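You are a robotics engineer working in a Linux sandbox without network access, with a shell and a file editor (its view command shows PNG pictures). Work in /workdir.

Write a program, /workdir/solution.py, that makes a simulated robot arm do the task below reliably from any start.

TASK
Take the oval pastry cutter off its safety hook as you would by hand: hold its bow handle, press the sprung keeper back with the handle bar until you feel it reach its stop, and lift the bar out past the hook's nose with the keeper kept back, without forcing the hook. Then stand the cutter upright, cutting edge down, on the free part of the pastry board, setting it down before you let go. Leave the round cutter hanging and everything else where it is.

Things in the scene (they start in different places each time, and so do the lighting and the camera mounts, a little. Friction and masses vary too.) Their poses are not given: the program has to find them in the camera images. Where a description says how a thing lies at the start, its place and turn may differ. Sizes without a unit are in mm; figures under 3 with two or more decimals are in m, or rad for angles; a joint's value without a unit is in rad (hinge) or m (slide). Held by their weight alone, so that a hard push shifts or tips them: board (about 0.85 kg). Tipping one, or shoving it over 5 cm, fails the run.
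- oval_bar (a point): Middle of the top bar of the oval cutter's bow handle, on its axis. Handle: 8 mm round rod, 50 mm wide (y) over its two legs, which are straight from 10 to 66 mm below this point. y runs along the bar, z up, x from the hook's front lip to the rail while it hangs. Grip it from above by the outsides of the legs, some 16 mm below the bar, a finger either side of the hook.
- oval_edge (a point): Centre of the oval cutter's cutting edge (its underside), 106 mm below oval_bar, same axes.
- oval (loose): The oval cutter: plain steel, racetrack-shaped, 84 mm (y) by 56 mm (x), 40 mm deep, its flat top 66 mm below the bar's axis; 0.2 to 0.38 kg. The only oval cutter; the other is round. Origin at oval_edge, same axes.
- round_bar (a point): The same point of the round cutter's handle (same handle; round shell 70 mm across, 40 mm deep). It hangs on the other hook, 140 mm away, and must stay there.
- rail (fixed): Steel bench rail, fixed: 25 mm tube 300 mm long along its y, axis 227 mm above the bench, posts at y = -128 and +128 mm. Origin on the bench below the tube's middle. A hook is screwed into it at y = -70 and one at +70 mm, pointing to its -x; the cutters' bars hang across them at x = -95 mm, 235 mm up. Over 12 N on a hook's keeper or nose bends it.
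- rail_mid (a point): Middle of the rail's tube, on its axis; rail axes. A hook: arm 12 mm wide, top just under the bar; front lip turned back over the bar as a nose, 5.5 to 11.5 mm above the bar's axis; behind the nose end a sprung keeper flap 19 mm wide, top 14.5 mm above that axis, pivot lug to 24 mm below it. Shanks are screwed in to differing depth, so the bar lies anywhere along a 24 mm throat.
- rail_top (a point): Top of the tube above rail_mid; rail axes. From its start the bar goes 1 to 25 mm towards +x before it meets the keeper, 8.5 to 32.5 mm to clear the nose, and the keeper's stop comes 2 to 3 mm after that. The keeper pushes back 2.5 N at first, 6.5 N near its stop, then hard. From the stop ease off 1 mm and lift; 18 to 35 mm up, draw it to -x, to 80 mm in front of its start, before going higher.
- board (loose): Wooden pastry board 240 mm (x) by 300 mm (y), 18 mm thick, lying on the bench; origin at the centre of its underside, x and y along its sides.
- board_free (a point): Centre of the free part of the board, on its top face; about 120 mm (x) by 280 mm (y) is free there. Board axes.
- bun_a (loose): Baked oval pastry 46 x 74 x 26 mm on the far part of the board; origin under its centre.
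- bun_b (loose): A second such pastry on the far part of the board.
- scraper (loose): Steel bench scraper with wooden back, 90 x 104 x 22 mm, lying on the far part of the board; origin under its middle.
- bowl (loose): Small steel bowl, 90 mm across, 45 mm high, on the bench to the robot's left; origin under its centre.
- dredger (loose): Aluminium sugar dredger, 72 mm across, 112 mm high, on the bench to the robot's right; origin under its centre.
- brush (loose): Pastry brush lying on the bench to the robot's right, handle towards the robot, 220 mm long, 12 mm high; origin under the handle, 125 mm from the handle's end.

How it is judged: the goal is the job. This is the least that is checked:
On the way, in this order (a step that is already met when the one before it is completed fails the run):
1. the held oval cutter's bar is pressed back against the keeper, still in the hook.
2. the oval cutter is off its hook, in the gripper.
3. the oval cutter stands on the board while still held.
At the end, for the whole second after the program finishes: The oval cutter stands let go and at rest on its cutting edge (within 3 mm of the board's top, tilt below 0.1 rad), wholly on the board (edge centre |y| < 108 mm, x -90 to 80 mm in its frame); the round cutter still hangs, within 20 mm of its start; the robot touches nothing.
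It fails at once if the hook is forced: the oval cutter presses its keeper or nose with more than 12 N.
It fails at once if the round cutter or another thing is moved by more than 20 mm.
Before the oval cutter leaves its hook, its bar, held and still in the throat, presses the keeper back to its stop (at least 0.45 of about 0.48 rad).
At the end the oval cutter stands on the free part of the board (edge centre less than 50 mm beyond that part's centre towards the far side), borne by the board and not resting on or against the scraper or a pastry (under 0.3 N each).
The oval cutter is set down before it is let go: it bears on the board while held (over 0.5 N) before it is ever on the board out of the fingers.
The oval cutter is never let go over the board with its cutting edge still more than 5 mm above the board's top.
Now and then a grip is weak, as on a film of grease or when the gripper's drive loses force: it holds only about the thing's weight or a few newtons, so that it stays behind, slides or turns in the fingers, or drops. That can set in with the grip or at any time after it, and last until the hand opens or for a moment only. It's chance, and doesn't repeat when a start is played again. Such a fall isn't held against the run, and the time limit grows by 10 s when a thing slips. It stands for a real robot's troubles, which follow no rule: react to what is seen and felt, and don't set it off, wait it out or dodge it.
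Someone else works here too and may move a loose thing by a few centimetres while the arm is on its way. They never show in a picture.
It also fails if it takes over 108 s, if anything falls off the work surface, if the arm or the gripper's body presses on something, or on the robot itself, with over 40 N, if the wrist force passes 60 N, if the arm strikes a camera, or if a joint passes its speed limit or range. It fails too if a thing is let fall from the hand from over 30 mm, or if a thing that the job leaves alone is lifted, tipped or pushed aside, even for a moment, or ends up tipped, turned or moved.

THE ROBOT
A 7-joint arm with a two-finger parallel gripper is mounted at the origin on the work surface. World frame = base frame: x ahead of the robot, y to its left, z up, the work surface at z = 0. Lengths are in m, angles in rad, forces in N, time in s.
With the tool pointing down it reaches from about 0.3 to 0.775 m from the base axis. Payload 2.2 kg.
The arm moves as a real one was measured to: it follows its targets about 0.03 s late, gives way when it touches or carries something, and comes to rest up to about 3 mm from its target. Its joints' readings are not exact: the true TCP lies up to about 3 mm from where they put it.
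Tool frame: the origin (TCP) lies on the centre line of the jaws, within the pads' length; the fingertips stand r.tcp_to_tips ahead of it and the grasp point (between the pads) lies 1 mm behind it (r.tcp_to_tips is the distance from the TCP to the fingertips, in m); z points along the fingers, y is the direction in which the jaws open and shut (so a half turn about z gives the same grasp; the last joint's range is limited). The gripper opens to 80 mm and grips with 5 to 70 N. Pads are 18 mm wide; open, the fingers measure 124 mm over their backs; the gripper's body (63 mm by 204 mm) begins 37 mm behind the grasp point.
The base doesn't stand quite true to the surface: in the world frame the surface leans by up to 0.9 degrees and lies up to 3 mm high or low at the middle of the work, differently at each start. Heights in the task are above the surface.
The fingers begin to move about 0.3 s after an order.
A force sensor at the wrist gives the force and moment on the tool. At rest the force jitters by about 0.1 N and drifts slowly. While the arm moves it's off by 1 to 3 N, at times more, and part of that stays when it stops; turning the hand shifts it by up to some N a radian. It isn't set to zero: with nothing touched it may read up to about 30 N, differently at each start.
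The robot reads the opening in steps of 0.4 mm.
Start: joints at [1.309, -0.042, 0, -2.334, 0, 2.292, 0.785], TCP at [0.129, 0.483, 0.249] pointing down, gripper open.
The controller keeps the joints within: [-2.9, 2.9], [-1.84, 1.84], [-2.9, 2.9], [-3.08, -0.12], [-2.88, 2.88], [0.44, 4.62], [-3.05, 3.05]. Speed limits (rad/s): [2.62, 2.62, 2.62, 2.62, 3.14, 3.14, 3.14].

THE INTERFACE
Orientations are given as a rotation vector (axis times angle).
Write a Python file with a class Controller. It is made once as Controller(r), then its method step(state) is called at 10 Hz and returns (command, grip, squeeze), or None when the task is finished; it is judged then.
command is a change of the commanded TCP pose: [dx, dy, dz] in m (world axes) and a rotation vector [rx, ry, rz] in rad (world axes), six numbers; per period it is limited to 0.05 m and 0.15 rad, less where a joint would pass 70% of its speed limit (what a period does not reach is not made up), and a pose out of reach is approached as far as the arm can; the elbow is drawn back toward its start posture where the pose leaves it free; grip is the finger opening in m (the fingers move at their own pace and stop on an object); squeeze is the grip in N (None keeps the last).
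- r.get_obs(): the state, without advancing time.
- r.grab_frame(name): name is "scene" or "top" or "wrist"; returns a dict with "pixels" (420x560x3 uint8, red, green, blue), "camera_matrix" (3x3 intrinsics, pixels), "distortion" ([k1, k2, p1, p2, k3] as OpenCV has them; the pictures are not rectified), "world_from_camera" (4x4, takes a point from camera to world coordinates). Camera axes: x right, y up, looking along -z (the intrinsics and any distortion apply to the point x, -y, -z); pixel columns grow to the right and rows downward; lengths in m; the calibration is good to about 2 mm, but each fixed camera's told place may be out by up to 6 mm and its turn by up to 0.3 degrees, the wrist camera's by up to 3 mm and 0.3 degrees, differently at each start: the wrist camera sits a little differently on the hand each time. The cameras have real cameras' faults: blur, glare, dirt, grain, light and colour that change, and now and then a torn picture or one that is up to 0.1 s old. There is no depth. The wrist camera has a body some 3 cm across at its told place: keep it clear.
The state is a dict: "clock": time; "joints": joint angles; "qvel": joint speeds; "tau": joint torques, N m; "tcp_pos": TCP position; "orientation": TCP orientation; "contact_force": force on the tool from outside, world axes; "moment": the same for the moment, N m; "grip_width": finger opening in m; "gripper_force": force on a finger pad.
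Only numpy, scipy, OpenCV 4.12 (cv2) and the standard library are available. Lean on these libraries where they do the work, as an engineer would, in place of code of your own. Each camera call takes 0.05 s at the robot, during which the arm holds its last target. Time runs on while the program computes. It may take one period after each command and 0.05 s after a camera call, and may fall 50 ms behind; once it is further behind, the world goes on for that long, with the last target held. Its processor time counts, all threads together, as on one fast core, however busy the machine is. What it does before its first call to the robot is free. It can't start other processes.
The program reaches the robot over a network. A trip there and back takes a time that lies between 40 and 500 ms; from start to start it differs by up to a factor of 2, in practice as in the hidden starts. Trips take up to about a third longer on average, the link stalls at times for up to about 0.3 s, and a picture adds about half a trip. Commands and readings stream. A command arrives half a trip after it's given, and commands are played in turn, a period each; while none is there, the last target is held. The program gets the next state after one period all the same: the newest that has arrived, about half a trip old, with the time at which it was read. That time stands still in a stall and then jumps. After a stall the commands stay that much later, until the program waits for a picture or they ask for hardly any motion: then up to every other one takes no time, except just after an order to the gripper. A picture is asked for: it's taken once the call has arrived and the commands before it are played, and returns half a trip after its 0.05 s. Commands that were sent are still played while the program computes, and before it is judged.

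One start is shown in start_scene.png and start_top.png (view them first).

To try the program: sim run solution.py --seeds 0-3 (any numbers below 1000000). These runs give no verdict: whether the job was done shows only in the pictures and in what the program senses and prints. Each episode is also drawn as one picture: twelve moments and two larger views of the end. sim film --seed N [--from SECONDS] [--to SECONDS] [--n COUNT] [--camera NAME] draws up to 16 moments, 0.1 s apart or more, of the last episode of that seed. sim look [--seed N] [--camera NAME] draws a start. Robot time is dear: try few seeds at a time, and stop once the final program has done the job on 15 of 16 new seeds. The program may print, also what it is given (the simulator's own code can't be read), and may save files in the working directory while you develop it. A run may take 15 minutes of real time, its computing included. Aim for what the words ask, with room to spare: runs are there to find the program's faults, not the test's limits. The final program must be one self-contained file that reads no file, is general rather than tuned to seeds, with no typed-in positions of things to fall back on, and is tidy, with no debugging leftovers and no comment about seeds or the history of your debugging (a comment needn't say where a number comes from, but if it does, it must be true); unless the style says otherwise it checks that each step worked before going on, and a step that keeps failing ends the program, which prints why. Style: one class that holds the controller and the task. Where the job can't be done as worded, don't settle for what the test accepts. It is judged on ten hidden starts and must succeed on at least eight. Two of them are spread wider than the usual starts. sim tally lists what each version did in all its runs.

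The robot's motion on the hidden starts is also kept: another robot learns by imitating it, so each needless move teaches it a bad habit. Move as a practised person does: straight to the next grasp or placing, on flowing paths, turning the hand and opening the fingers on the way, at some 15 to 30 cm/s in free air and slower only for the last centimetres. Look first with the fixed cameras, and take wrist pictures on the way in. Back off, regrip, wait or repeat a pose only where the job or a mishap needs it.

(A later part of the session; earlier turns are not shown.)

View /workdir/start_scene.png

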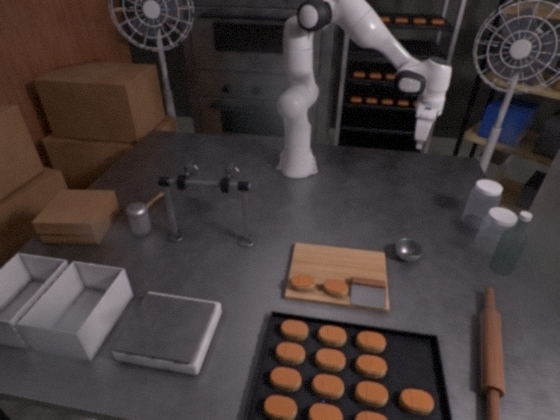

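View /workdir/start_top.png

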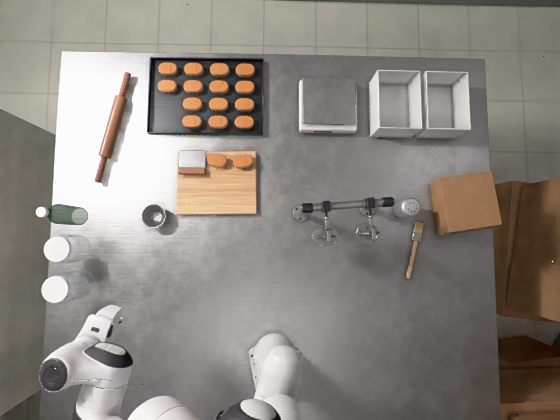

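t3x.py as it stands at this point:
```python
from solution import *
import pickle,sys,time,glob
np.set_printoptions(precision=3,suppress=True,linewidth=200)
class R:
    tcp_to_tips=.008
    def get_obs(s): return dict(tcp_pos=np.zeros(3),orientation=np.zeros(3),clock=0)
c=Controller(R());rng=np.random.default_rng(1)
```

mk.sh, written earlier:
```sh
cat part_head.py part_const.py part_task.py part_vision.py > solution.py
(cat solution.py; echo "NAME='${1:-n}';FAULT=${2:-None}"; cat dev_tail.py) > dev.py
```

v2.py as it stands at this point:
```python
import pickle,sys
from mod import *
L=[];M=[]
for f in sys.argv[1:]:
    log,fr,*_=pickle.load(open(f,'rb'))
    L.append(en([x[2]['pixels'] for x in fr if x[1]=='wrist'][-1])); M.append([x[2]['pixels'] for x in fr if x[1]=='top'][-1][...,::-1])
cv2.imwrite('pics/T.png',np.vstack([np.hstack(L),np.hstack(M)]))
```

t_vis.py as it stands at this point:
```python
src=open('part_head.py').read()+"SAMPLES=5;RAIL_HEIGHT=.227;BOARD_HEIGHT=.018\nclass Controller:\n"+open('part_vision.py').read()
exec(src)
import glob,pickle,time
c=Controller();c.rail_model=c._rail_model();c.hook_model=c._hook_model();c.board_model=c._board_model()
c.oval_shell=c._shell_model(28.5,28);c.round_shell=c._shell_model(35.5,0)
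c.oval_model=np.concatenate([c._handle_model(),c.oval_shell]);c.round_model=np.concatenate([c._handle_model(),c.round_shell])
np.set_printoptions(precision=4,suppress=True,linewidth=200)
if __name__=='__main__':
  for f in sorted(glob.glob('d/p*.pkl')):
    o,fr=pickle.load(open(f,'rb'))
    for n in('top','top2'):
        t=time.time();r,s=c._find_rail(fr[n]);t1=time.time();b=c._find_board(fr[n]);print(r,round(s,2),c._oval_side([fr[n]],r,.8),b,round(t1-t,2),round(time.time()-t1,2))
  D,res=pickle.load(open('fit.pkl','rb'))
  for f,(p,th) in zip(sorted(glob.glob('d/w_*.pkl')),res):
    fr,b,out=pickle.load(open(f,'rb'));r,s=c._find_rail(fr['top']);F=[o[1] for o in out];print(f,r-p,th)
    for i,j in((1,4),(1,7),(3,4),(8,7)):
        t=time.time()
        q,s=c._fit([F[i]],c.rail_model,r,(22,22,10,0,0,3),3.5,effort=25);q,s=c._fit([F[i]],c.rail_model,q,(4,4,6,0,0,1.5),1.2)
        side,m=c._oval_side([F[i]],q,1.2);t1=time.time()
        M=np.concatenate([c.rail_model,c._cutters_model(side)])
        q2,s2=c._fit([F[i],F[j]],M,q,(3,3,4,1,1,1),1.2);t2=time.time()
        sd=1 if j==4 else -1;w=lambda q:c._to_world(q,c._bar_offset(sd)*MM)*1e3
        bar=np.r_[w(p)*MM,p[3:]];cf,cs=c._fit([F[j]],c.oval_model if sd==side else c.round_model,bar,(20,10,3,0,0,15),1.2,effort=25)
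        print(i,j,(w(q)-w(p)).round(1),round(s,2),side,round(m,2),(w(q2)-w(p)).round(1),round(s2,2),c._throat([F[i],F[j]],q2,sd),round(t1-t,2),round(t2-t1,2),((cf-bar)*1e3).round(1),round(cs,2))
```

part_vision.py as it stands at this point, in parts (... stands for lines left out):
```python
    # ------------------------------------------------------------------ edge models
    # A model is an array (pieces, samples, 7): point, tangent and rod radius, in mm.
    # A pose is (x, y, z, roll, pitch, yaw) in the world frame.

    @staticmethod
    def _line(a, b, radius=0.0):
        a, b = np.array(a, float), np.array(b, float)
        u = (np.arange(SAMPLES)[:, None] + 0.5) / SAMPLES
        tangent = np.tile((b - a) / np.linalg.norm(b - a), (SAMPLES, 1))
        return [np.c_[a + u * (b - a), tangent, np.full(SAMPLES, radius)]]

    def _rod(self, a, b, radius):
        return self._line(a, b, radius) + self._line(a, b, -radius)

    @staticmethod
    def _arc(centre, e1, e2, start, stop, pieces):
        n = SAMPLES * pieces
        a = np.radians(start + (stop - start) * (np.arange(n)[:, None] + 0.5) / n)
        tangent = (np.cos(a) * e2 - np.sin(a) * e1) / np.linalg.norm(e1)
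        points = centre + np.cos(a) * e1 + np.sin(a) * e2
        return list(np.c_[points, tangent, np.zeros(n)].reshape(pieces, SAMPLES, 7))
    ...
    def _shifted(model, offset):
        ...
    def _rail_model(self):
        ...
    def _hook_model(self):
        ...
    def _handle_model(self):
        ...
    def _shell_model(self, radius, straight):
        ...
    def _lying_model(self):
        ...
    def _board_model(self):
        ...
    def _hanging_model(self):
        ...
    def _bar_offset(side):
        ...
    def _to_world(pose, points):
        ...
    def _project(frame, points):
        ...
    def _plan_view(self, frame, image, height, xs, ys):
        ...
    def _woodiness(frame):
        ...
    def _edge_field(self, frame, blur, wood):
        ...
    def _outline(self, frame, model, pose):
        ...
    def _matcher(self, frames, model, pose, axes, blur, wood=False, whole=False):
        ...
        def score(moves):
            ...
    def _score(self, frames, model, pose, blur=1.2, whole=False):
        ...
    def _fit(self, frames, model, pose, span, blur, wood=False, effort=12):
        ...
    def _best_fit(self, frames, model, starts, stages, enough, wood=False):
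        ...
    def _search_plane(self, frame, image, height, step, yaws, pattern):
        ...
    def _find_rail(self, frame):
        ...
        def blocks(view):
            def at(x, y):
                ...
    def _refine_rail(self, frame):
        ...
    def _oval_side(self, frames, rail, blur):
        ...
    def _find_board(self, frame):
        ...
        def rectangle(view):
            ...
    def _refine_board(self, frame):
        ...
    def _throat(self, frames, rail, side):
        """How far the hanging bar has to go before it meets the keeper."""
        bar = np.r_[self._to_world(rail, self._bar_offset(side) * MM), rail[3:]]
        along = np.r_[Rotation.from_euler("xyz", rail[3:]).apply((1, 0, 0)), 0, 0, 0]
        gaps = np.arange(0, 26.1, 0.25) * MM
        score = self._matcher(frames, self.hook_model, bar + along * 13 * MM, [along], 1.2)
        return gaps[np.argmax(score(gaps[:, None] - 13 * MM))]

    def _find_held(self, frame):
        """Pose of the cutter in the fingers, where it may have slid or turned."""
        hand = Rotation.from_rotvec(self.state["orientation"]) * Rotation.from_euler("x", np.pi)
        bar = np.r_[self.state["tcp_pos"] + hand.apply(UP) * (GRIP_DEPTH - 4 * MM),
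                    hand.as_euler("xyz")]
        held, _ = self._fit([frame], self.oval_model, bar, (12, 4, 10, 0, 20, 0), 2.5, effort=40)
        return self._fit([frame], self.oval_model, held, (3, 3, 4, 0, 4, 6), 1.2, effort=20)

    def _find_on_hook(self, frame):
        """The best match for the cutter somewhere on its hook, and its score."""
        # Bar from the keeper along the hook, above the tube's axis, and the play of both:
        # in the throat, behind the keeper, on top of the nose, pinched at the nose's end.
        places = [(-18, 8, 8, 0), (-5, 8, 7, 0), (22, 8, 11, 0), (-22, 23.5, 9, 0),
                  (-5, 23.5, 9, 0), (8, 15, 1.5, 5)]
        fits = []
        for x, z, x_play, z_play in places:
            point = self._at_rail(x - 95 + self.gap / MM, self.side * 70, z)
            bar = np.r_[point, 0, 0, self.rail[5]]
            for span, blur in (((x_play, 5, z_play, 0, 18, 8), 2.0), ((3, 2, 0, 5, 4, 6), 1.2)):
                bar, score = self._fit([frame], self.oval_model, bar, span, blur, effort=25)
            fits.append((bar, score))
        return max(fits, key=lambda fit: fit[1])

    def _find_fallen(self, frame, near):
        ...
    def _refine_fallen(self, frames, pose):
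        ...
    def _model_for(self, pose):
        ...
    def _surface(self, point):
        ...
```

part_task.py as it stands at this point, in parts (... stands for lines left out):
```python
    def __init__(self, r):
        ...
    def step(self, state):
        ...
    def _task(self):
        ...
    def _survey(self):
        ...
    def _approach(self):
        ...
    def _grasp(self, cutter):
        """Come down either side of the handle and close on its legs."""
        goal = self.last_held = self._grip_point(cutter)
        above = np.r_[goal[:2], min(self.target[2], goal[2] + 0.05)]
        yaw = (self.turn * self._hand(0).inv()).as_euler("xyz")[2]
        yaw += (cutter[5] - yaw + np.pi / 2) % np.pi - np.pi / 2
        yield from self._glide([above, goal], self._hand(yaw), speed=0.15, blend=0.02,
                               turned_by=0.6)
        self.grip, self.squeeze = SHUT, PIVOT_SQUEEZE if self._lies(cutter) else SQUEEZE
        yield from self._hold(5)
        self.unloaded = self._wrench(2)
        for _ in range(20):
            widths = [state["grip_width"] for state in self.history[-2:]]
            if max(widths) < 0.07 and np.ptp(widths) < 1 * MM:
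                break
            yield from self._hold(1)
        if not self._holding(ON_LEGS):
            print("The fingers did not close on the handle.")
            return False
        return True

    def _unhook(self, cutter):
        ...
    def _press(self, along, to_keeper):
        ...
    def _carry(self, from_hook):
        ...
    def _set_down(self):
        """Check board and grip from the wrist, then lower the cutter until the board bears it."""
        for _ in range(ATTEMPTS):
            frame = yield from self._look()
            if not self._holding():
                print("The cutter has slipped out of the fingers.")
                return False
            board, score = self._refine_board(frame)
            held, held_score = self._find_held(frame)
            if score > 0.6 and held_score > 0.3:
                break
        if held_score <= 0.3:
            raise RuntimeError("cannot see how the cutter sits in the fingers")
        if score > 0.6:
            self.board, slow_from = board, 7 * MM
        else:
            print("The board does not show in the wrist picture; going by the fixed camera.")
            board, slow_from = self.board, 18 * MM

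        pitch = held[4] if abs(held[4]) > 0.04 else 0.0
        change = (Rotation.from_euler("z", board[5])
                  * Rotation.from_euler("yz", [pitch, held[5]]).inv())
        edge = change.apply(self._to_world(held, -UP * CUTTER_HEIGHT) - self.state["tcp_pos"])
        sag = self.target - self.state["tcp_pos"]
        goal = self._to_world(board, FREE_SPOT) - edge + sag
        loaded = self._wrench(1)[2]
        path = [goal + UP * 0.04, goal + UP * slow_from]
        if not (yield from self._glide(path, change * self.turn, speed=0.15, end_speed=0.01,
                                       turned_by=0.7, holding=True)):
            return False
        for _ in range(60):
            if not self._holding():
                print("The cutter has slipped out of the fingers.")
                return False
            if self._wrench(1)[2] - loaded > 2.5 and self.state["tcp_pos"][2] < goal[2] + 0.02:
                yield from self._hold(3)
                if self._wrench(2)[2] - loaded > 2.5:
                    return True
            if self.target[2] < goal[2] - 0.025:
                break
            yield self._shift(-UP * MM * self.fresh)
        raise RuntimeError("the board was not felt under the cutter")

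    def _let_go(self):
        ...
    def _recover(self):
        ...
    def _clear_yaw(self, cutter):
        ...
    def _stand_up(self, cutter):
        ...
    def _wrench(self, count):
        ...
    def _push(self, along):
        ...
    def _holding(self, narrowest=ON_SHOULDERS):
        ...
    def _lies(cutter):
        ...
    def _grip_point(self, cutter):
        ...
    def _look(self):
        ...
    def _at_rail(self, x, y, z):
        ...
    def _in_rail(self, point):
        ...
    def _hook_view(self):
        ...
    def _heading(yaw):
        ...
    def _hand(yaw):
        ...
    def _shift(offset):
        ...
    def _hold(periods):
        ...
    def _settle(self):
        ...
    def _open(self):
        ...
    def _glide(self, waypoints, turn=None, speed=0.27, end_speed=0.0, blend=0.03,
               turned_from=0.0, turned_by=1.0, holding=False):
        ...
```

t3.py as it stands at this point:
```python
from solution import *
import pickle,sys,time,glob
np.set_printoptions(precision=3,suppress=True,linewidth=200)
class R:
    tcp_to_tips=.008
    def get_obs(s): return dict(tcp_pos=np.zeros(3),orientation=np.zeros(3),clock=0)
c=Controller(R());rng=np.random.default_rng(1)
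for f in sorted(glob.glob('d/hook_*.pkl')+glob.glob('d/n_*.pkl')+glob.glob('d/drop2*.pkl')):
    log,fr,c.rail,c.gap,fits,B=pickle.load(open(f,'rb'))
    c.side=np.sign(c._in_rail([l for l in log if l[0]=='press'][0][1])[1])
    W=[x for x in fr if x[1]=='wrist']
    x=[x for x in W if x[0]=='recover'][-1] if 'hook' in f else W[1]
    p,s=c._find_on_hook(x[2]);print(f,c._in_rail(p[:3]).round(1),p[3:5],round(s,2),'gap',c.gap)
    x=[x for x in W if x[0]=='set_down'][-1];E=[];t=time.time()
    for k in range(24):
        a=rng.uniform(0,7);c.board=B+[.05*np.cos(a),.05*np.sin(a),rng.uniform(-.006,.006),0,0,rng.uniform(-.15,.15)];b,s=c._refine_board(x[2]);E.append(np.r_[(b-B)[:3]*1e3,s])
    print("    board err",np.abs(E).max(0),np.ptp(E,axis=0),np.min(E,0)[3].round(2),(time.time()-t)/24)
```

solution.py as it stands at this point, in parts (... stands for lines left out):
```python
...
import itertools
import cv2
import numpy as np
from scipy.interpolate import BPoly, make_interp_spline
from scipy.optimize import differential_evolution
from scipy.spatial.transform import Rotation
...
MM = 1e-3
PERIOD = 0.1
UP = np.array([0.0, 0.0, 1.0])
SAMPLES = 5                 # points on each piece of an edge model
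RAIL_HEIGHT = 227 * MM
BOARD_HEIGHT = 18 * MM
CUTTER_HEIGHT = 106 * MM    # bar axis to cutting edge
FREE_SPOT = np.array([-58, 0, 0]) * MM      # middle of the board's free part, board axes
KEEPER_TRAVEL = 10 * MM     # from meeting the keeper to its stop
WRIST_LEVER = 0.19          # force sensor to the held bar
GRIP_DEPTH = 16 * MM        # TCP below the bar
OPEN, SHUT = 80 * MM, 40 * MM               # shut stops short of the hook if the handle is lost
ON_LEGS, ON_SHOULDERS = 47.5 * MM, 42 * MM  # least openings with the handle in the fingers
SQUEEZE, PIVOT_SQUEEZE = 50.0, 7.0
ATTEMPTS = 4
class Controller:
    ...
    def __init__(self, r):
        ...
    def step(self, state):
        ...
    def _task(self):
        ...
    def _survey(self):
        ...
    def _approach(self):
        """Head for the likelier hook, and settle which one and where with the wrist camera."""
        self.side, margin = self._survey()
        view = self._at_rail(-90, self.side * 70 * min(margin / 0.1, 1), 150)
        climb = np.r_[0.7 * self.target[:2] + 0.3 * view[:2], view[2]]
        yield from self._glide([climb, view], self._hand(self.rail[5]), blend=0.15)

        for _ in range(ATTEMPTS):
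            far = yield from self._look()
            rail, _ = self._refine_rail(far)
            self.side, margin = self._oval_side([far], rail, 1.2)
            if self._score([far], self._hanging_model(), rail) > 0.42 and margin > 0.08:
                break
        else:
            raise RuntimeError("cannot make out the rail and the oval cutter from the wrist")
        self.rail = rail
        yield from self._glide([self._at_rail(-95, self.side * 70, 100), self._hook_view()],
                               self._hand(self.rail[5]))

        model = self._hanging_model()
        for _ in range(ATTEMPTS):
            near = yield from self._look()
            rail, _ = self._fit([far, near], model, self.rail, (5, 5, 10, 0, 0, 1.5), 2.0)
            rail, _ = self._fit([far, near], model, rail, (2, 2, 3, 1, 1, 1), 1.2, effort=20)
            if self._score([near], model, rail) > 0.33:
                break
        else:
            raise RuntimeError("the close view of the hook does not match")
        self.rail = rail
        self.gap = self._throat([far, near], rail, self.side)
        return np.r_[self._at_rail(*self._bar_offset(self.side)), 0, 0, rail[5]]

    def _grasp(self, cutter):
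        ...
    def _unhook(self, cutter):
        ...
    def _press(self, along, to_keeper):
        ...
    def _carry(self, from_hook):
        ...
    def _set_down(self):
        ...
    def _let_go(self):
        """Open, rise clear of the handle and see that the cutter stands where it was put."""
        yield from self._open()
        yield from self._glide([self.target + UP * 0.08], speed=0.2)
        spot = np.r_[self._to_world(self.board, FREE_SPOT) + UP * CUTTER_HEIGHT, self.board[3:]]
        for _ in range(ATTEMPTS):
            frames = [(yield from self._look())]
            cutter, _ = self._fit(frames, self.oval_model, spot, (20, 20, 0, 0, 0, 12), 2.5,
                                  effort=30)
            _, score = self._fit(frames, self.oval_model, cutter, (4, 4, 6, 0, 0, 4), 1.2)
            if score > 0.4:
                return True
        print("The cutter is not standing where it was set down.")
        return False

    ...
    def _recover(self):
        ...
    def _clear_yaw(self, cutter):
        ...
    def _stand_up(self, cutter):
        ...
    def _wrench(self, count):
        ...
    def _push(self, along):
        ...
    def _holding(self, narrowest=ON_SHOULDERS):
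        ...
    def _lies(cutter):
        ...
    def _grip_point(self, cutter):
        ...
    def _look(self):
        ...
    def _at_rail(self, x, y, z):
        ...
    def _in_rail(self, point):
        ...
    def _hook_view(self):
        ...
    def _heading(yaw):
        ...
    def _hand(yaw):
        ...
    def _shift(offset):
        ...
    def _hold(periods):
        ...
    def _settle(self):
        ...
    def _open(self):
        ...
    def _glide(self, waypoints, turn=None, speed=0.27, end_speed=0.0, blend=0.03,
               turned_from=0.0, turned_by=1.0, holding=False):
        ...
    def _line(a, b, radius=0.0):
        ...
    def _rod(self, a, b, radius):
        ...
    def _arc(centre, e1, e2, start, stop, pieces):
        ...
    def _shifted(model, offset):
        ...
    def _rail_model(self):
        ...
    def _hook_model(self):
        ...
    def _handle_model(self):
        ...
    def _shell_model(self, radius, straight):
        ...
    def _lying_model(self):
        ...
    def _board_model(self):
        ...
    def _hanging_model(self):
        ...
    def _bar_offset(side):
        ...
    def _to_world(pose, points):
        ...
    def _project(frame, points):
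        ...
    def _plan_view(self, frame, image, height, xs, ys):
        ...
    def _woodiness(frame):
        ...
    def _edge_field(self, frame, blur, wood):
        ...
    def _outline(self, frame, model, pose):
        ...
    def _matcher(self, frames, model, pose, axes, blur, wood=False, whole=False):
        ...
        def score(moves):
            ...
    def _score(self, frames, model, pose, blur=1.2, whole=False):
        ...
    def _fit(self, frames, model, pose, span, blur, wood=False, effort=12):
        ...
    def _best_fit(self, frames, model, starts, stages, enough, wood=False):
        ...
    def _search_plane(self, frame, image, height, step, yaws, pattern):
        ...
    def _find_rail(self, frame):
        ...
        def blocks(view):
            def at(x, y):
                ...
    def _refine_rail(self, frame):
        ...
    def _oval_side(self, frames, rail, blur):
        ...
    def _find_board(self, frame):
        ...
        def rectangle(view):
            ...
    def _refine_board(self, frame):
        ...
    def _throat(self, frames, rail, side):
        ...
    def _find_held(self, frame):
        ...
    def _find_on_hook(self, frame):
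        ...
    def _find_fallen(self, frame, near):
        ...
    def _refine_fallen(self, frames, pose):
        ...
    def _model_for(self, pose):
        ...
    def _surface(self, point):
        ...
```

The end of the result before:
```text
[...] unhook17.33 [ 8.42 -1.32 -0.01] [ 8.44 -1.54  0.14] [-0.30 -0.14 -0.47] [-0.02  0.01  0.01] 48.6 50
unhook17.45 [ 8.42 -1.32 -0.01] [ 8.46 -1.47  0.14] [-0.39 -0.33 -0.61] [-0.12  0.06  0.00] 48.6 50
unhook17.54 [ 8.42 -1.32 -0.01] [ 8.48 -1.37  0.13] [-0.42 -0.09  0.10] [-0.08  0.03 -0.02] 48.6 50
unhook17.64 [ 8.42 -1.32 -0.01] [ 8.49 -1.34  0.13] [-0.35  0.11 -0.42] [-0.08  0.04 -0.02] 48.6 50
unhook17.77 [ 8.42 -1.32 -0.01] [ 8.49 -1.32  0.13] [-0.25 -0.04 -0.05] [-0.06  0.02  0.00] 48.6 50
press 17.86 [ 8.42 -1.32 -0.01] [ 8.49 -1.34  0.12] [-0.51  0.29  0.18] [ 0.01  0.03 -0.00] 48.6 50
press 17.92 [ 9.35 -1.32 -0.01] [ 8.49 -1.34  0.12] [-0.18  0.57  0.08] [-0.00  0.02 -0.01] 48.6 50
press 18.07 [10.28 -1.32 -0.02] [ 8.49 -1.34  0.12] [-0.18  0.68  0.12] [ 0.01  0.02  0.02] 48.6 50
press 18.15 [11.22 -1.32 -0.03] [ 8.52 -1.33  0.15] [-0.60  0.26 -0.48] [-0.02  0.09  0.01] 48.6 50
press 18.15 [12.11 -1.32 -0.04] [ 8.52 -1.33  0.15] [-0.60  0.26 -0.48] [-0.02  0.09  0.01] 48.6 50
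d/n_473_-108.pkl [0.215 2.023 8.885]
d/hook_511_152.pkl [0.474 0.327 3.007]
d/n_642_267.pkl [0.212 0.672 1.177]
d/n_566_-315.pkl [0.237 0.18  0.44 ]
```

```bash
cd /workdir; sed -i 's/self.rail, (5, 5, 10, 0, 0, 1.5), 2.0)/self.rail, (5, 5, 14, 0, 0, 1.5), 2.0,\n                                effort=20)/' part_task.py; sh mk.sh; md5sum solution.py; sim run solution.py --seeds 300-307 | grep -v drawn
```

```text
bb679a7d1b8116d8a9e62bb909e81914  solution.py
seed 300: ran (23.67 s, 0.52 s of it while the program computed)
  peaks (forces smoothed over 0.04 s; joint_speed as a share of its limit): {'wrist_N': 8.95, 'joint_speed': 0.36}
  printed:
    Keeper's stop felt 10.0 mm after meeting it, at 8.1 N.
    The oval cutter stands on the board.
seed 301: ran (21.32 s, 0.47 s of it while the program computed)
  peaks (forces smoothed over 0.04 s; joint_speed as a share of its limit): {'wrist_N': 7.7, 'joint_speed': 0.36}
  printed:
    Keeper's stop felt 10.1 mm after meeting it, at 7.2 N.
    The oval cutter stands on the board.
seed 302: ran (22.5 s, 0.53 s of it while the program computed)
  peaks (forces smoothed over 0.04 s; joint_speed as a share of its limit): {'wrist_N': 8.65, 'joint_speed': 0.35}
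  printed:
    Keeper's stop felt 10.2 mm after meeting it, at 8.4 N.
    The oval cutter stands on the board.
seed 303: ran (23.74 s, 0.53 s of it while the program computed)
  peaks (forces smoothed over 0.04 s; joint_speed as a share of its limit): {'wrist_N': 12.45, 'joint_speed': 0.3}
  printed:
    Keeper's stop felt 10.1 mm after meeting it, at 7.6 N.
    The oval cutter stands on the board.
seed 304: ran (21.93 s, 0.51 s of it while the program computed)
  peaks (forces smoothed over 0.04 s; joint_speed as a share of its limit): {'wrist_N': 8.13, 'joint_speed': 0.28}
  printed:
    Keeper's stop felt 10.1 mm after meeting it, at 7.8 N.
    The oval cutter stands on the board.
seed 305: ran (25.2 s, 0.57 s of it while the program computed)
  peaks (forces smoothed over 0.04 s; joint_speed as a share of its limit): {'wrist_N': 8.36, 'joint_speed': 0.31}
  printed:
    Keeper's stop felt 10.2 mm after meeting it, at 7.7 N.
    The oval cutter stands on the board.
seed 306: ran (21.97 s, 1.18 s of it while the program computed)
  peaks (forces smoothed over 0.04 s; joint_speed as a share of its limit): {'wrist_N': 8.81, 'joint_speed': 0.34}
  printed:
    Keeper's stop felt 10.1 mm after meeting it, at 7.5 N.
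    The oval cutter stands on the board.
seed 307: ran (23.7 s, 1.13 s of it while the program computed)
  peaks (forces smoothed over 0.04 s; joint_speed as a share of its limit): {'wrist_N': 8.93, 'joint_speed': 0.4}
  printed:
    Keeper's stop felt 10.1 mm after meeting it, at 8.4 N.
    The oval cutter stands on the board.
8 run
```

```bash
cd /workdir; sim run solution.py --seeds 308-315 | grep -v drawn; python3 - <<'E'
import cv2,glob,numpy as np
L=[]
for s in range(300,316):
    f=glob.glob('pics/film_*_%d.png'%s)
    if f:
        im=cv2.imread(f[0])[675:]; im=cv2.resize(im,(660,248),interpolation=cv2.INTER_AREA); cv2.putText(im,str(s),(5,40),0,.8,(0,255,255),2); L.append(im)
while len(L)%3:L.append(L[0]*0)
cv2.imwrite('pics/T.png',np.vstack([np.hstack(L[i:i+3]) for i in range(0,len(L),3)]))
E
```

View /workdir/pics/T.png

```text
seed 308: ran (24.71 s, 1.46 s of it while the program computed)
  peaks (forces smoothed over 0.04 s; joint_speed as a share of its limit): {'wrist_N': 8.89, 'joint_speed': 0.31}
  printed:
    Keeper's stop felt 10.1 mm after meeting it, at 8.3 N.
    The oval cutter stands on the board.
seed 309: ran (31.93 s, 1.7 s of it while the program computed)
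  peaks (forces smoothed over 0.04 s; joint_speed as a share of its limit): {'wrist_N': 8.08, 'joint_speed': 0.25}
  printed:
    The handle gives way in the fingers before the keeper's stop.
    Keeper's stop felt 10.2 mm after meeting it, at 7.9 N.
    The oval cutter stands on the board.
seed 310: ran (29.72 s, 1.49 s of it while the program computed)
  peaks (forces smoothed over 0.04 s; joint_speed as a share of its limit): {'wrist_N': 8.04, 'joint_speed': 0.37}
  printed:
    The handle gives way in the fingers before the keeper's stop.
    Keeper's stop felt 10.5 mm after meeting it, at 7.5 N.
    The oval cutter stands on the board.
seed 311: ran (23.91 s, 1.32 s of it while the program computed)
  peaks (forces smoothed over 0.04 s; joint_speed as a share of its limit): {'wrist_N': 8.68, 'joint_speed': 0.32}
  printed:
    Keeper's stop felt 10.0 mm after meeting it, at 7.8 N.
    The oval cutter stands on the board.
seed 312: ran (22.51 s, 0.52 s of it while the program computed)
  peaks (forces smoothed over 0.04 s; joint_speed as a share of its limit): {'wrist_N': 9.83, 'joint_speed': 0.28}
  printed:
    Keeper's stop felt 10.1 mm after meeting it, at 8.3 N.
    The oval cutter stands on the board.
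seed 313: ran (36.03 s, 2.25 s of it while the program computed)
  peaks (forces smoothed over 0.04 s; joint_speed as a share of its limit): {'wrist_N': 8.71, 'joint_speed': 0.5}
  printed:
    Keeper's stop felt 10.2 mm after meeting it, at 8.2 N.
    The cutter is not standing where it was set down.
    The oval cutter stands on the board.
seed 314: ran (33.19 s, 0.78 s of it while the program computed)
  peaks (forces smoothed over 0.04 s; joint_speed as a share of its limit): {'wrist_N': 8.24, 'joint_speed': 0.33}
  printed:
    The handle gives way in the fingers before the keeper's stop.
    Keeper's stop felt 10.3 mm after meeting it, at 8.0 N.
    The oval cutter stands on the board.
seed 315: ran (21.89 s, 0.51 s of it while the program computed)
  peaks (forces smoothed over 0.04 s; joint_speed as a share of its limit): {'wrist_N': 8.26, 'joint_speed': 0.3}
  printed:
    Keeper's stop felt 10.1 mm after meeting it, at 8.0 N.
    The oval cutter stands on the board.
8 run
```

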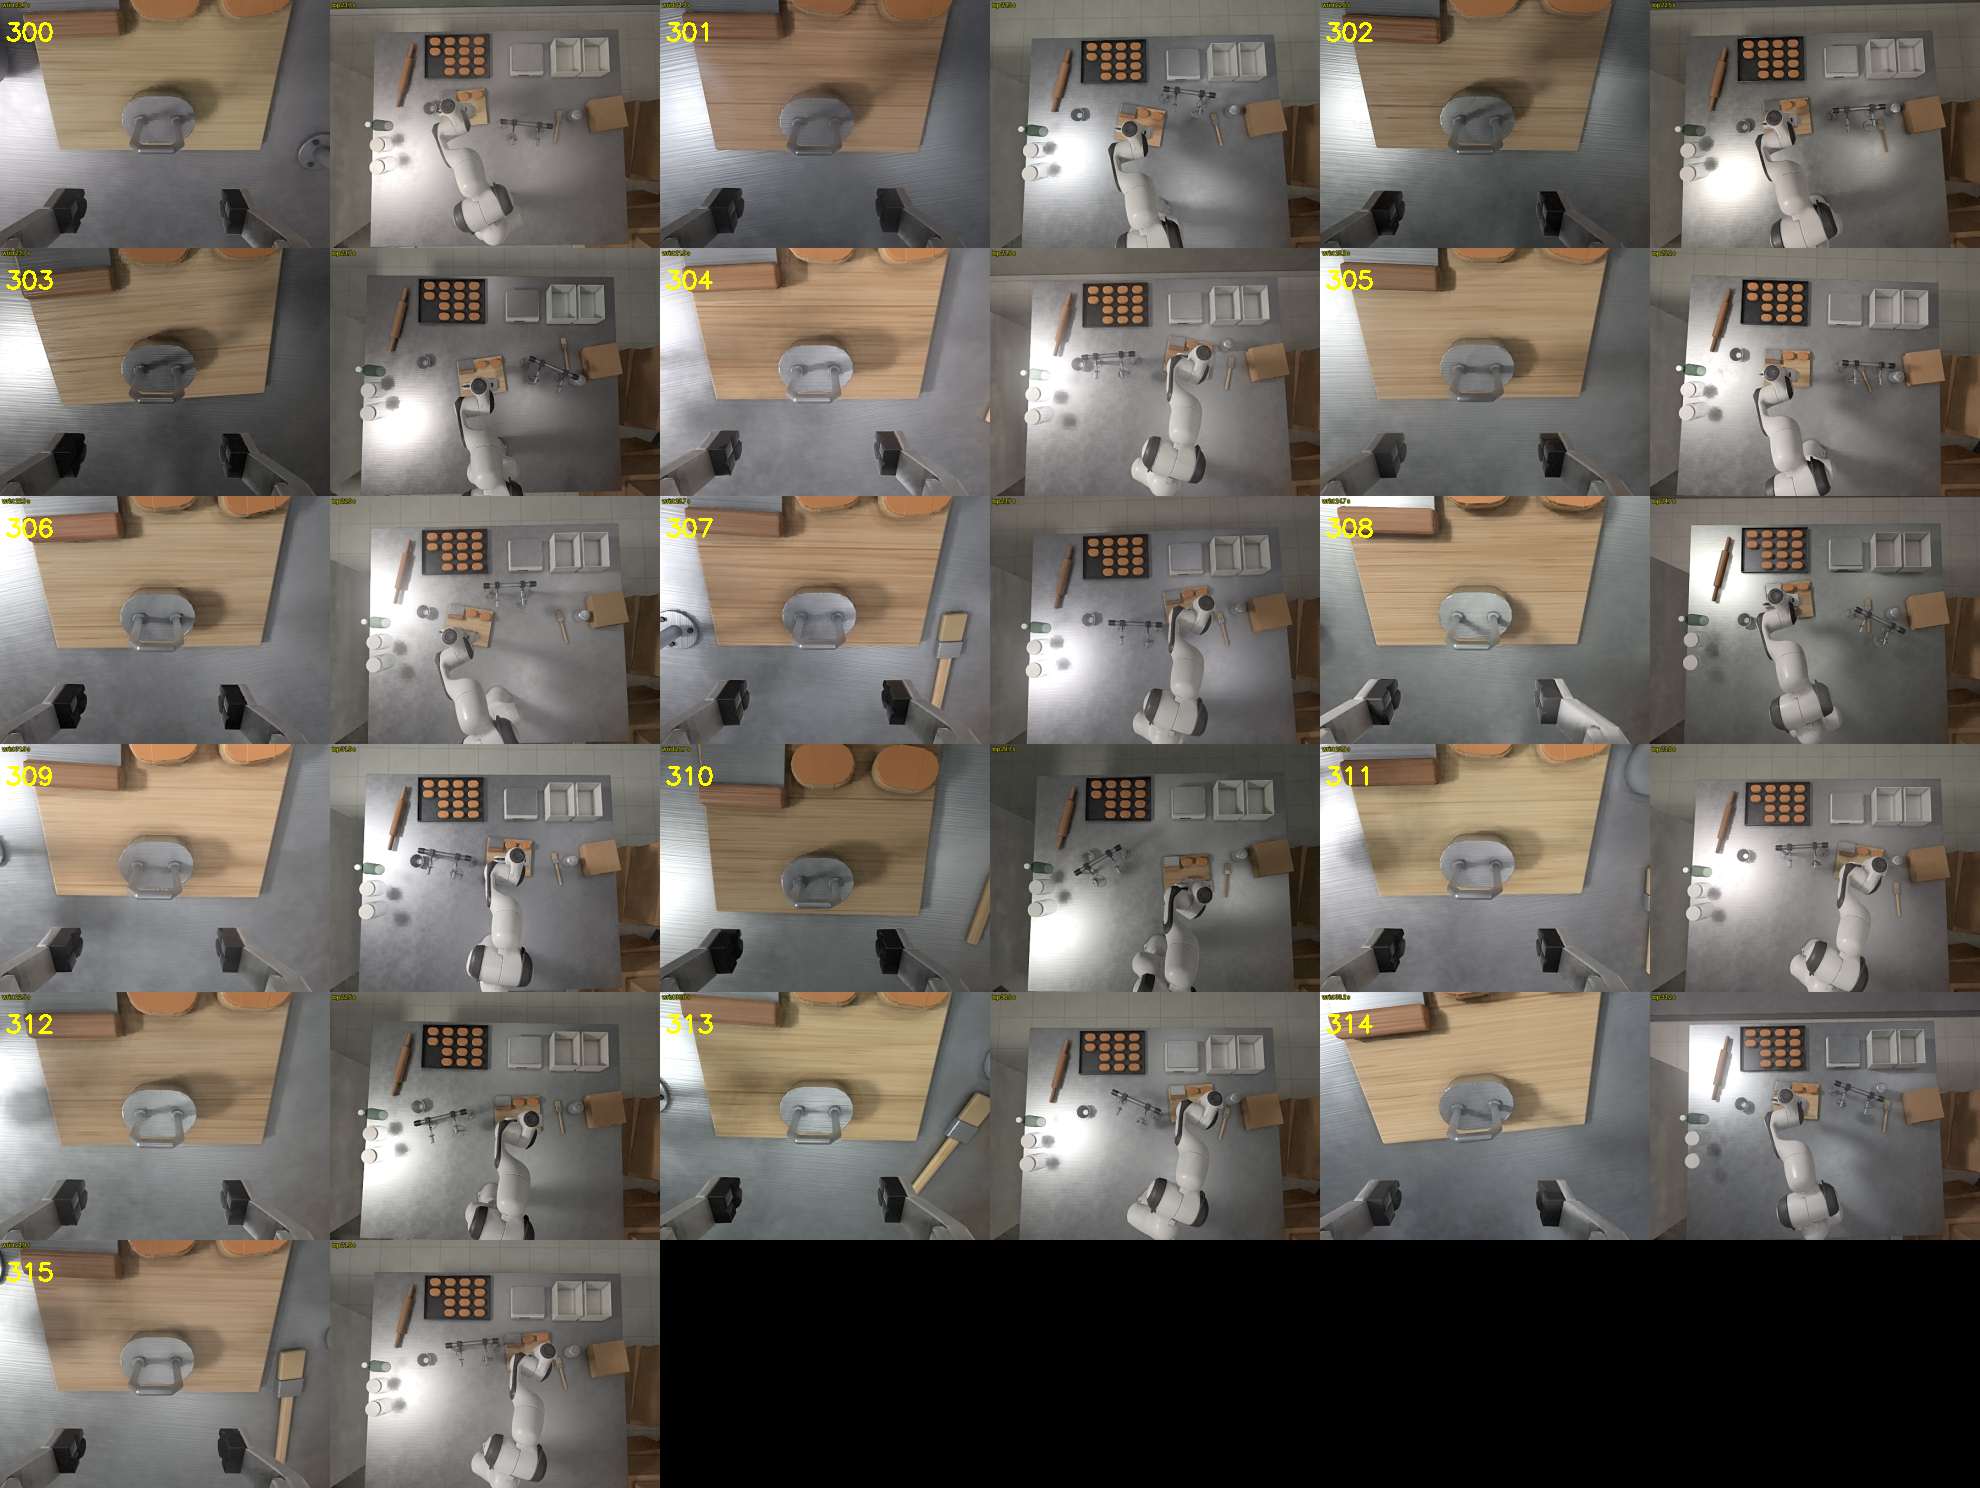

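```bash
cd /workdir; sim film --seed 313 --from 15 --to 30 --n 16 --camera wrist; sim film --seed 303 --from 9 --to 23 --n 16 --camera wrist
```

```bash
cd /workdir; ls pics/part*
```

```text
picture: /workdir/pics/part_5_313.png
picture: /workdir/pics/part_6_303.png
```

```text
pics/part_0_10.png
pics/part_1_14.png
pics/part_2_107.png
pics/part_3_105.png
pics/part_4_205.png
pics/part_5_313.png
pics/part_6_303.png
```

View /workdir/pics/part_5_313.png

View /workdir/pics/part_6_303.png

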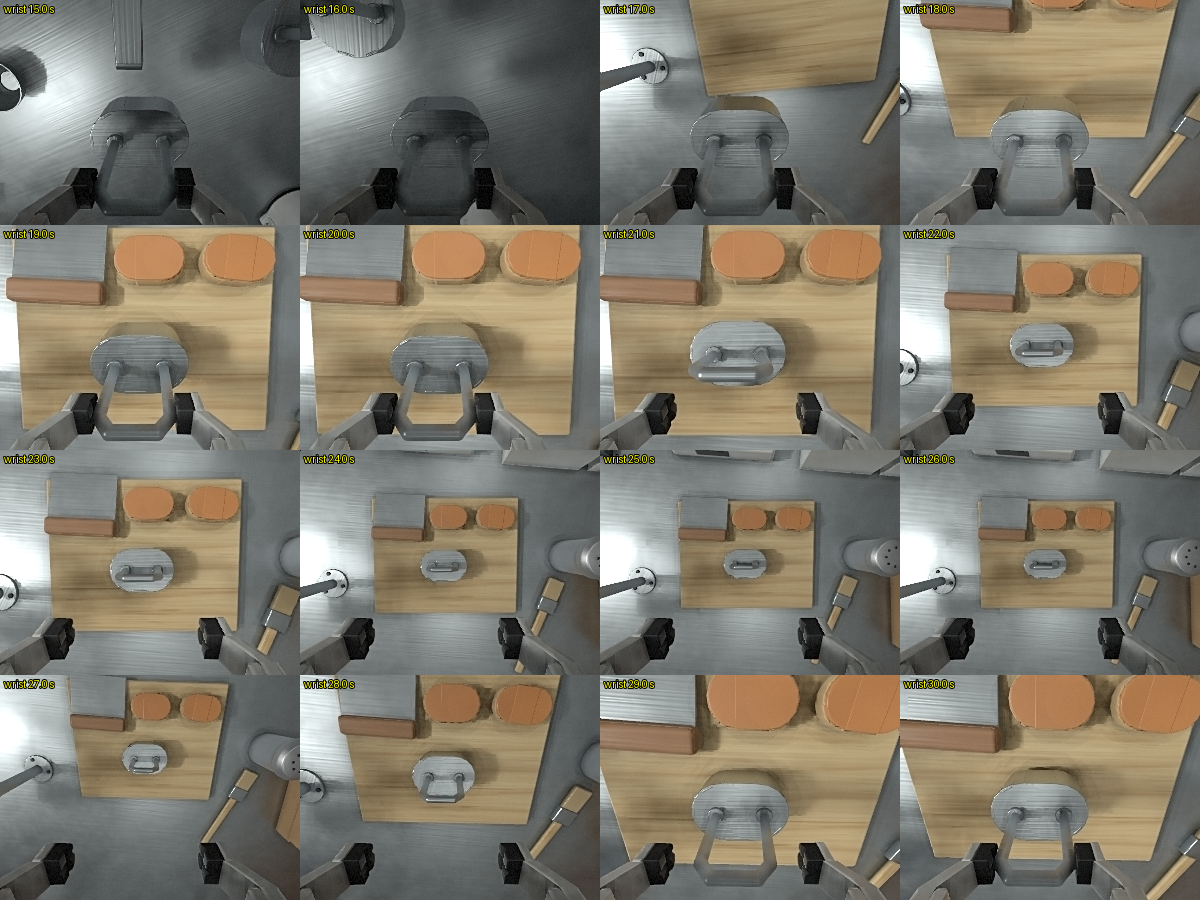

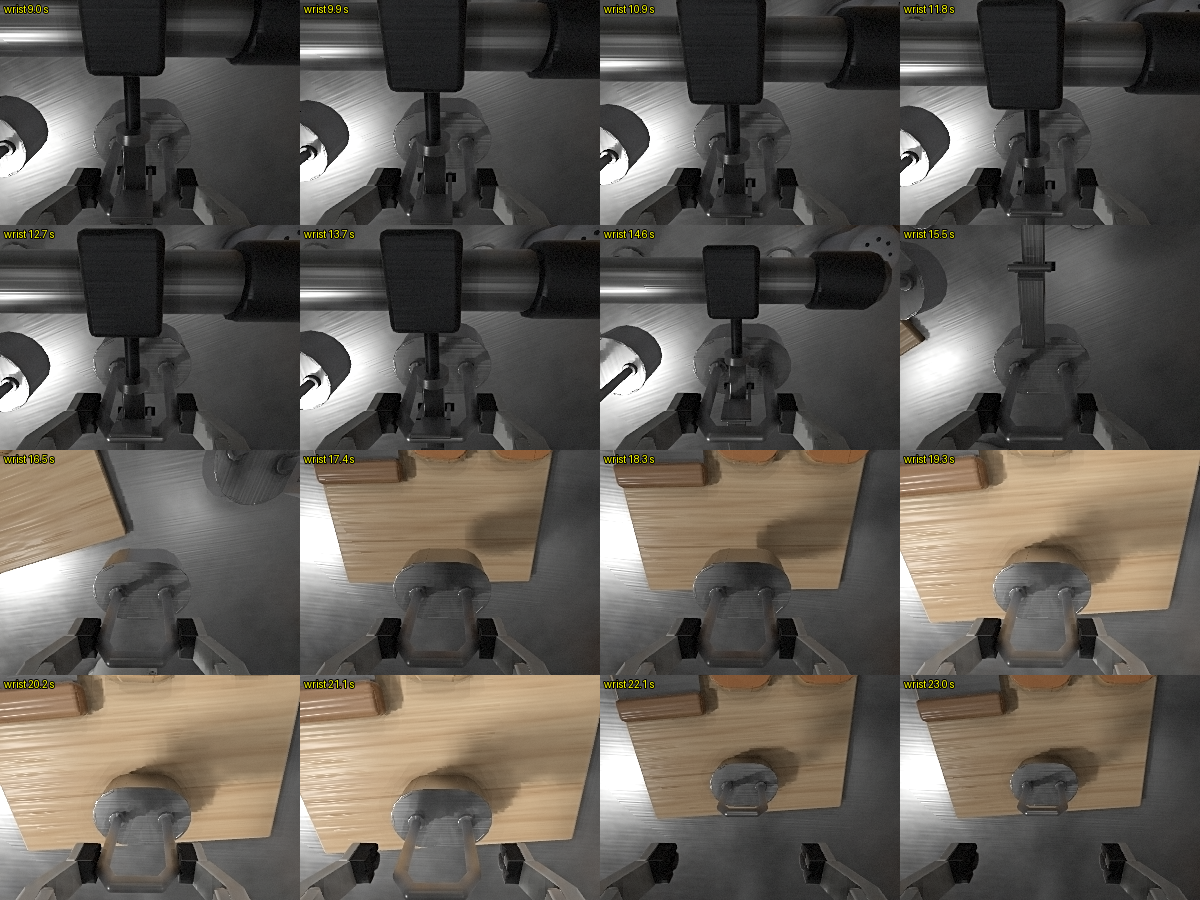

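```bash
cd /workdir; sim run dev.py --seeds 313 | grep -v drawn; python3 - <<'E'
s=open('part_vision.py').read()
a=s.index("    def _find_held"); b=s.index("    def _find_on_hook")
s=s[:a]+'''    def _find_held(self, frame):
        """Pose of the cutter in the fingers; a slide or turn must match clearly better than none."""
        hand = Rotation.from_rotvec(self.state["orientation"]) * Rotation.from_euler("x", np.pi)

        def fit(slide, pitch):
            turn = hand * Rotation.from_euler("y", pitch)
            bar = np.r_[self.state["tcp_pos"] + turn.apply(UP) * (GRIP_DEPTH - slide * MM),
                        turn.as_euler("xyz")]
            stages = [((5, 4, 4, 0, 4, 0), 2.0), ((2, 2, 2, 2, 2, 5), 1.2)]
            return self._best_fit([frame], self.oval_model, [bar], stages, 1)

        straight = fit(0, 0)
        if straight[1] > 0.55:
            return straight
        fits = [fit(*slip) for slip in itertools.product((-2, 5, 12), np.arange(-0.36, 0.37, 0.12))]
        slipped = max(fits, key=lambda found: found[1])
        return slipped if slipped[1] > straight[1] + 0.05 else straight

'''+s[b:]
open('part_vision.py','w').write(s)
s=open('part_task.py').read()
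a=s.index("        pitch = held[4]"); b=s.index("        edge = change")
s=s[:a]+'''        pitch = held[4] if abs(held[4]) > 0.06 else 0.0
        change = (Rotation.from_euler("z", board[5])
                  * Rotation.from_euler("yz", [pitch, self._hand_yaw()]).inv())
'''+s[b:]
s=s.replace('yaw = (self.turn * self._hand(0).inv()).as_euler("xyz")[2]','yaw = self._hand_yaw()')
s=s.replace('''    @staticmethod
    def _shift(''','''    def _hand_yaw(self):
        return (self.turn * self._hand(0).inv()).as_euler("xyz")[2]

    @staticmethod
    def _shift(''')
open('part_task.py','w').write(s)
E
sh mk.sh; cat > t8.py <<'E'
from t3x import *
for f in sorted(glob.glob('d/hook_*.pkl')+glob.glob('d/n_*.pkl')+glob.glob('d/drop2*.pkl')):
    log,fr,c.rail,gap,fits,B=pickle.load(open(f,'rb'))
    for x in [x for x in fr if x[0]=='set_down']:
        c.state=x[3];t=time.time();p,s=c._find_held(x[2]);t=time.time()-t
        old=[(round(q[2][4],2),round(q[3],2)) for q in fits if q[0]=='set_down' and q[1]==len(c.oval_model)]
        print(f,((p[:3]-x[3]['tcp_pos'])*1e3).round(1),p[3:5],round(s,2),round(t,2),'old',np.array(old).ravel())
E
OMP_NUM_THREADS=1 python3 t8.py
```

```text
seed 313: ran (36.28 s, 2.23 s of it while the program computed)
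  peaks (forces smoothed over 0.04 s; joint_speed as a share of its limit): {'wrist_N': 8.75, 'joint_speed': 0.5}
  printed:
    Keeper's stop felt 10.1 mm after meeting it, at 8.2 N.
    held [-7.9 -2.1 10.5] [0.0018 0.3346 0.0749] 0.39
    The cutter is not standing where it was set down.
    recovered [ 0.6062 -0.2633  0.1293  0.     -0.0375  0.0901] [ 150.4 -321.7  -95.4]
    held [-0.2 -0.5 12.8] [-0.0006 -0.0305  0.0503] 0.51
    The oval cutter stands on the board.
    d/n_594_91.pkl gap 0.017750000000000002 side 1 {'approach': 38, 'grasp': 43, 'press': 52, 'unhook': 22, 'carry': 46, 'set_down': 42, 'let_go': 37, 'recover': 17, 'x': 1}
    set:0.93 set:0.39 let:0.39 let:0.39 let:0.40 let:0.39 rec:0.74 rec:0.74 rec:0.74 rec:0.74 rec:0.75 rec:0.75 set:0.96 set:0.51 let:0.78
    peak hook force 8.7 min grip force 49.99407799914479
1 run
d/drop2_584_241.pkl [ 3.1 -4.4 21. ] [0.036 0.085] 0.28 1.07 old [0.03 0.52]
d/drop2_584_241.pkl [ 2.3 -2.6 18.5] [0.028 0.026] 0.54 1.05 old [0.03 0.52]
d/drop2_610_135.pkl [-0.3 -0.8 19. ] [-0.006  0.031] 0.58 0.06 old [0.   0.56]
d/drop2_675_195.pkl [ 5.4  1.7 17.4] [-0.004  0.181] 0.58 1.09 old [0.18 0.6 ]
d/drop2_680_-230.pkl [ 1.4 -0.7 16.8] [-0.012  0.034] 0.59 0.05 old [0.03 0.56]
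d/hook_511_152.pkl [ 0.5 -0.1 13.8] [0.003 0.049] 0.54 1.06 old [0.05 0.54]
d/hook_579_-43.pkl [-0.6 -4.2 16. ] [0.026 0.09 ] 0.64 0.05 old [0.09 0.64]
d/hook_608_-143.pkl [ 1.7 -2.6 15.7] [0.002 0.074] 0.53 1.01 old [0.07 0.52]
d/hook_639_-119.pkl [-6.7 -3.2 14.1] [0.008 0.061] 0.58 0.07 old [0.05 0.59]
d/n_473_-108.pkl [-0.7 -0.9 14.2] [ 0.001 -0.013] 0.5 1.04 old [-0.01  0.5 ]
d/n_545_326.pkl [ 3.1 -2.1 19.2] [0.005 0.044] 0.61 0.05 old [0.04 0.61]
d/n_566_-315.pkl [-0.5 -3.5 16.9] [ 0.023 -0.019] 0.62 0.06 old [-0.02  0.61]
d/n_594_91.pkl [ 1.  -3.3 16.8] [ 0.025 -0.014] 0.48 1.05 old [ 0.33  0.39 -0.03  0.51]
d/n_594_91.pkl [-0.2 -0.5 12.8] [ 0.001 -0.031] 0.51 1.0 old [ 0.33  0.39 -0.03  0.51]
d/n_642_267.pkl [ 2.7 -1.5 17.6] [0.018 0.032] 0.64 0.04 old [0.03 0.61]
d/n_652_-214.pkl [ 1.5 -1.7 17.9] [0.003 0.021] 0.53 1.08 old [0.02 0.52]
d/n_687_58.pkl [ 0.7 -2.4 15.7] [0.005 0.028] 0.58 0.05 old [0.03 0.57]
```

```bash
cd /workdir; python3 - <<'E'
s=open('part_vision.py').read()
s=s.replace("if straight[1] > 0.55:","if straight[1] > 0.47:").replace("slipped[1] > straight[1] + 0.05","slipped[1] > max(straight[1] + 0.05, 0.45)")
s=s.replace('"""Pose of the cutter in the fingers; a slide or turn must match clearly better than none."""','"""Pose of the cutter in the fingers; a slide or turn counts only on a clear match."""')
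s=s.replace('''        fits = [fit(*slip) for slip in itertools.product((-2, 5, 12), np.arange(-0.36, 0.37, 0.12))]
        slipped = max(fits, key=lambda found: found[1])
''','''        slips = itertools.product((-2, 5, 12), np.arange(-0.36, 0.37, 0.12))
        slipped = max(itertools.starmap(fit, slips), key=lambda found: found[1])
''')
open('part_vision.py','w').write(s)
s=open('part_task.py').read()
s=s.replace("            if score > 0.4:\n                return True","            if score > 0.45:\n                return True")
open('part_task.py','w').write(s)
E
sh mk.sh; awk 'length>100{print FILENAME": "FNR}' solution.py; OMP_NUM_THREADS=1 python3 t8.py; md5sum solution.py; sim run solution.py --seeds 400-407 | grep -v drawn
```

```text
d/drop2_584_241.pkl [ 3.1 -4.4 21. ] [0.036 0.085] 0.28 1.13 old [0.03 0.52]
d/drop2_584_241.pkl [ 2.3 -2.6 18.5] [0.028 0.026] 0.54 0.07 old [0.03 0.52]
d/drop2_610_135.pkl [-0.3 -0.8 19. ] [-0.006  0.031] 0.58 0.06 old [0.   0.56]
d/drop2_675_195.pkl [-2.1  0.3 17. ] [0.004 0.105] 0.48 0.08 old [0.18 0.6 ]
d/drop2_680_-230.pkl [ 1.4 -0.7 16.8] [-0.012  0.034] 0.59 0.07 old [0.03 0.56]
d/hook_511_152.pkl [ 0.5 -0.1 13.8] [0.003 0.049] 0.54 0.05 old [0.05 0.54]
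d/hook_579_-43.pkl [-0.6 -4.2 16. ] [0.026 0.09 ] 0.64 0.06 old [0.09 0.64]
d/hook_608_-143.pkl [ 1.7 -2.6 15.7] [0.002 0.074] 0.53 0.07 old [0.07 0.52]
d/hook_639_-119.pkl [-6.7 -3.2 14.1] [0.008 0.061] 0.58 0.07 old [0.05 0.59]
d/n_473_-108.pkl [-0.7 -0.9 14.2] [ 0.001 -0.013] 0.5 0.06 old [-0.01  0.5 ]
d/n_545_326.pkl [ 3.1 -2.1 19.2] [0.005 0.044] 0.61 0.05 old [0.04 0.61]
d/n_566_-315.pkl [-0.5 -3.5 16.9] [ 0.023 -0.019] 0.62 0.06 old [-0.02  0.61]
d/n_594_91.pkl [ 1.  -3.3 16.8] [ 0.025 -0.014] 0.48 0.05 old [ 0.33  0.39 -0.03  0.51]
d/n_594_91.pkl [-0.2 -0.5 12.8] [ 0.001 -0.031] 0.51 0.05 old [ 0.33  0.39 -0.03  0.51]
d/n_642_267.pkl [ 2.7 -1.5 17.6] [0.018 0.032] 0.64 0.05 old [0.03 0.61]
d/n_652_-214.pkl [ 1.5 -1.7 17.9] [0.003 0.021] 0.53 0.05 old [0.02 0.52]
d/n_687_58.pkl [ 0.7 -2.4 15.7] [0.005 0.028] 0.58 0.05 old [0.03 0.57]
0b98b03d421f6c3fc859bdb4b5b09b1b  solution.py
seed 400: ran (21.58 s, 0.55 s of it while the program computed)
  peaks (forces smoothed over 0.04 s; joint_speed as a share of its limit): {'wrist_N': 8.29, 'joint_speed': 0.31}
  printed:
    Keeper's stop felt 10.1 mm after meeting it, at 7.5 N.
    The oval cutter stands on the board.
seed 401: ran (22.72 s, 0.53 s of it while the program computed)
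  peaks (forces smoothed over 0.04 s; joint_speed as a share of its limit): {'wrist_N': 9.08, 'joint_speed': 0.37}
  printed:
    Keeper's stop felt 10.0 mm after meeting it, at 8.5 N.
    The oval cutter stands on the board.
seed 402: ran (23.5 s, 0.53 s of it while the program computed)
  peaks (forces smoothed over 0.04 s; joint_speed as a share of its limit): {'wrist_N': 8.98, 'joint_speed': 0.34}
  printed:
    Keeper's stop felt 10.0 mm after meeting it, at 8.3 N.
    The oval cutter stands on the board.
seed 403: ran (24.56 s, 0.53 s of it while the program computed)
  peaks (forces smoothed over 0.04 s; joint_speed as a share of its limit): {'wrist_N': 7.98, 'joint_speed': 0.32}
  printed:
    Keeper's stop felt 10.2 mm after meeting it, at 7.8 N.
    The oval cutter stands on the board.
seed 404: ran (22.68 s, 0.5 s of it while the program computed)
  peaks (forces smoothed over 0.04 s; joint_speed as a share of its limit): {'wrist_N': 8.9, 'joint_speed': 0.28}
  printed:
    Keeper's stop felt 11.8 mm after meeting it, at 8.7 N.
    The oval cutter stands on the board.
seed 405: ran (23.32 s, 0.42 s of it while the program computed)
  peaks (forces smoothed over 0.04 s; joint_speed as a share of its limit): {'wrist_N': 8.69, 'joint_speed': 0.32}
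  printed:
    Keeper's stop felt 10.1 mm after meeting it, at 8.3 N.
    The oval cutter stands on the board.
seed 406: ran (21.52 s, 0.55 s of it while the program computed)
  peaks (forces smoothed over 0.04 s; joint_speed as a share of its limit): {'wrist_N': 7.62, 'joint_speed': 0.33}
  printed:
    Keeper's stop felt 10.1 mm after meeting it, at 7.4 N.
    The oval cutter stands on the board.
seed 407: ran (21.6 s, 0.55 s of it while the program computed)
  peaks (forces smoothed over 0.04 s; joint_speed as a share of its limit): {'wrist_N': 8.9, 'joint_speed': 0.27}
  printed:
    Keeper's stop felt 10.1 mm after meeting it, at 8.4 N.
    The oval cutter stands on the board.
8 run
```

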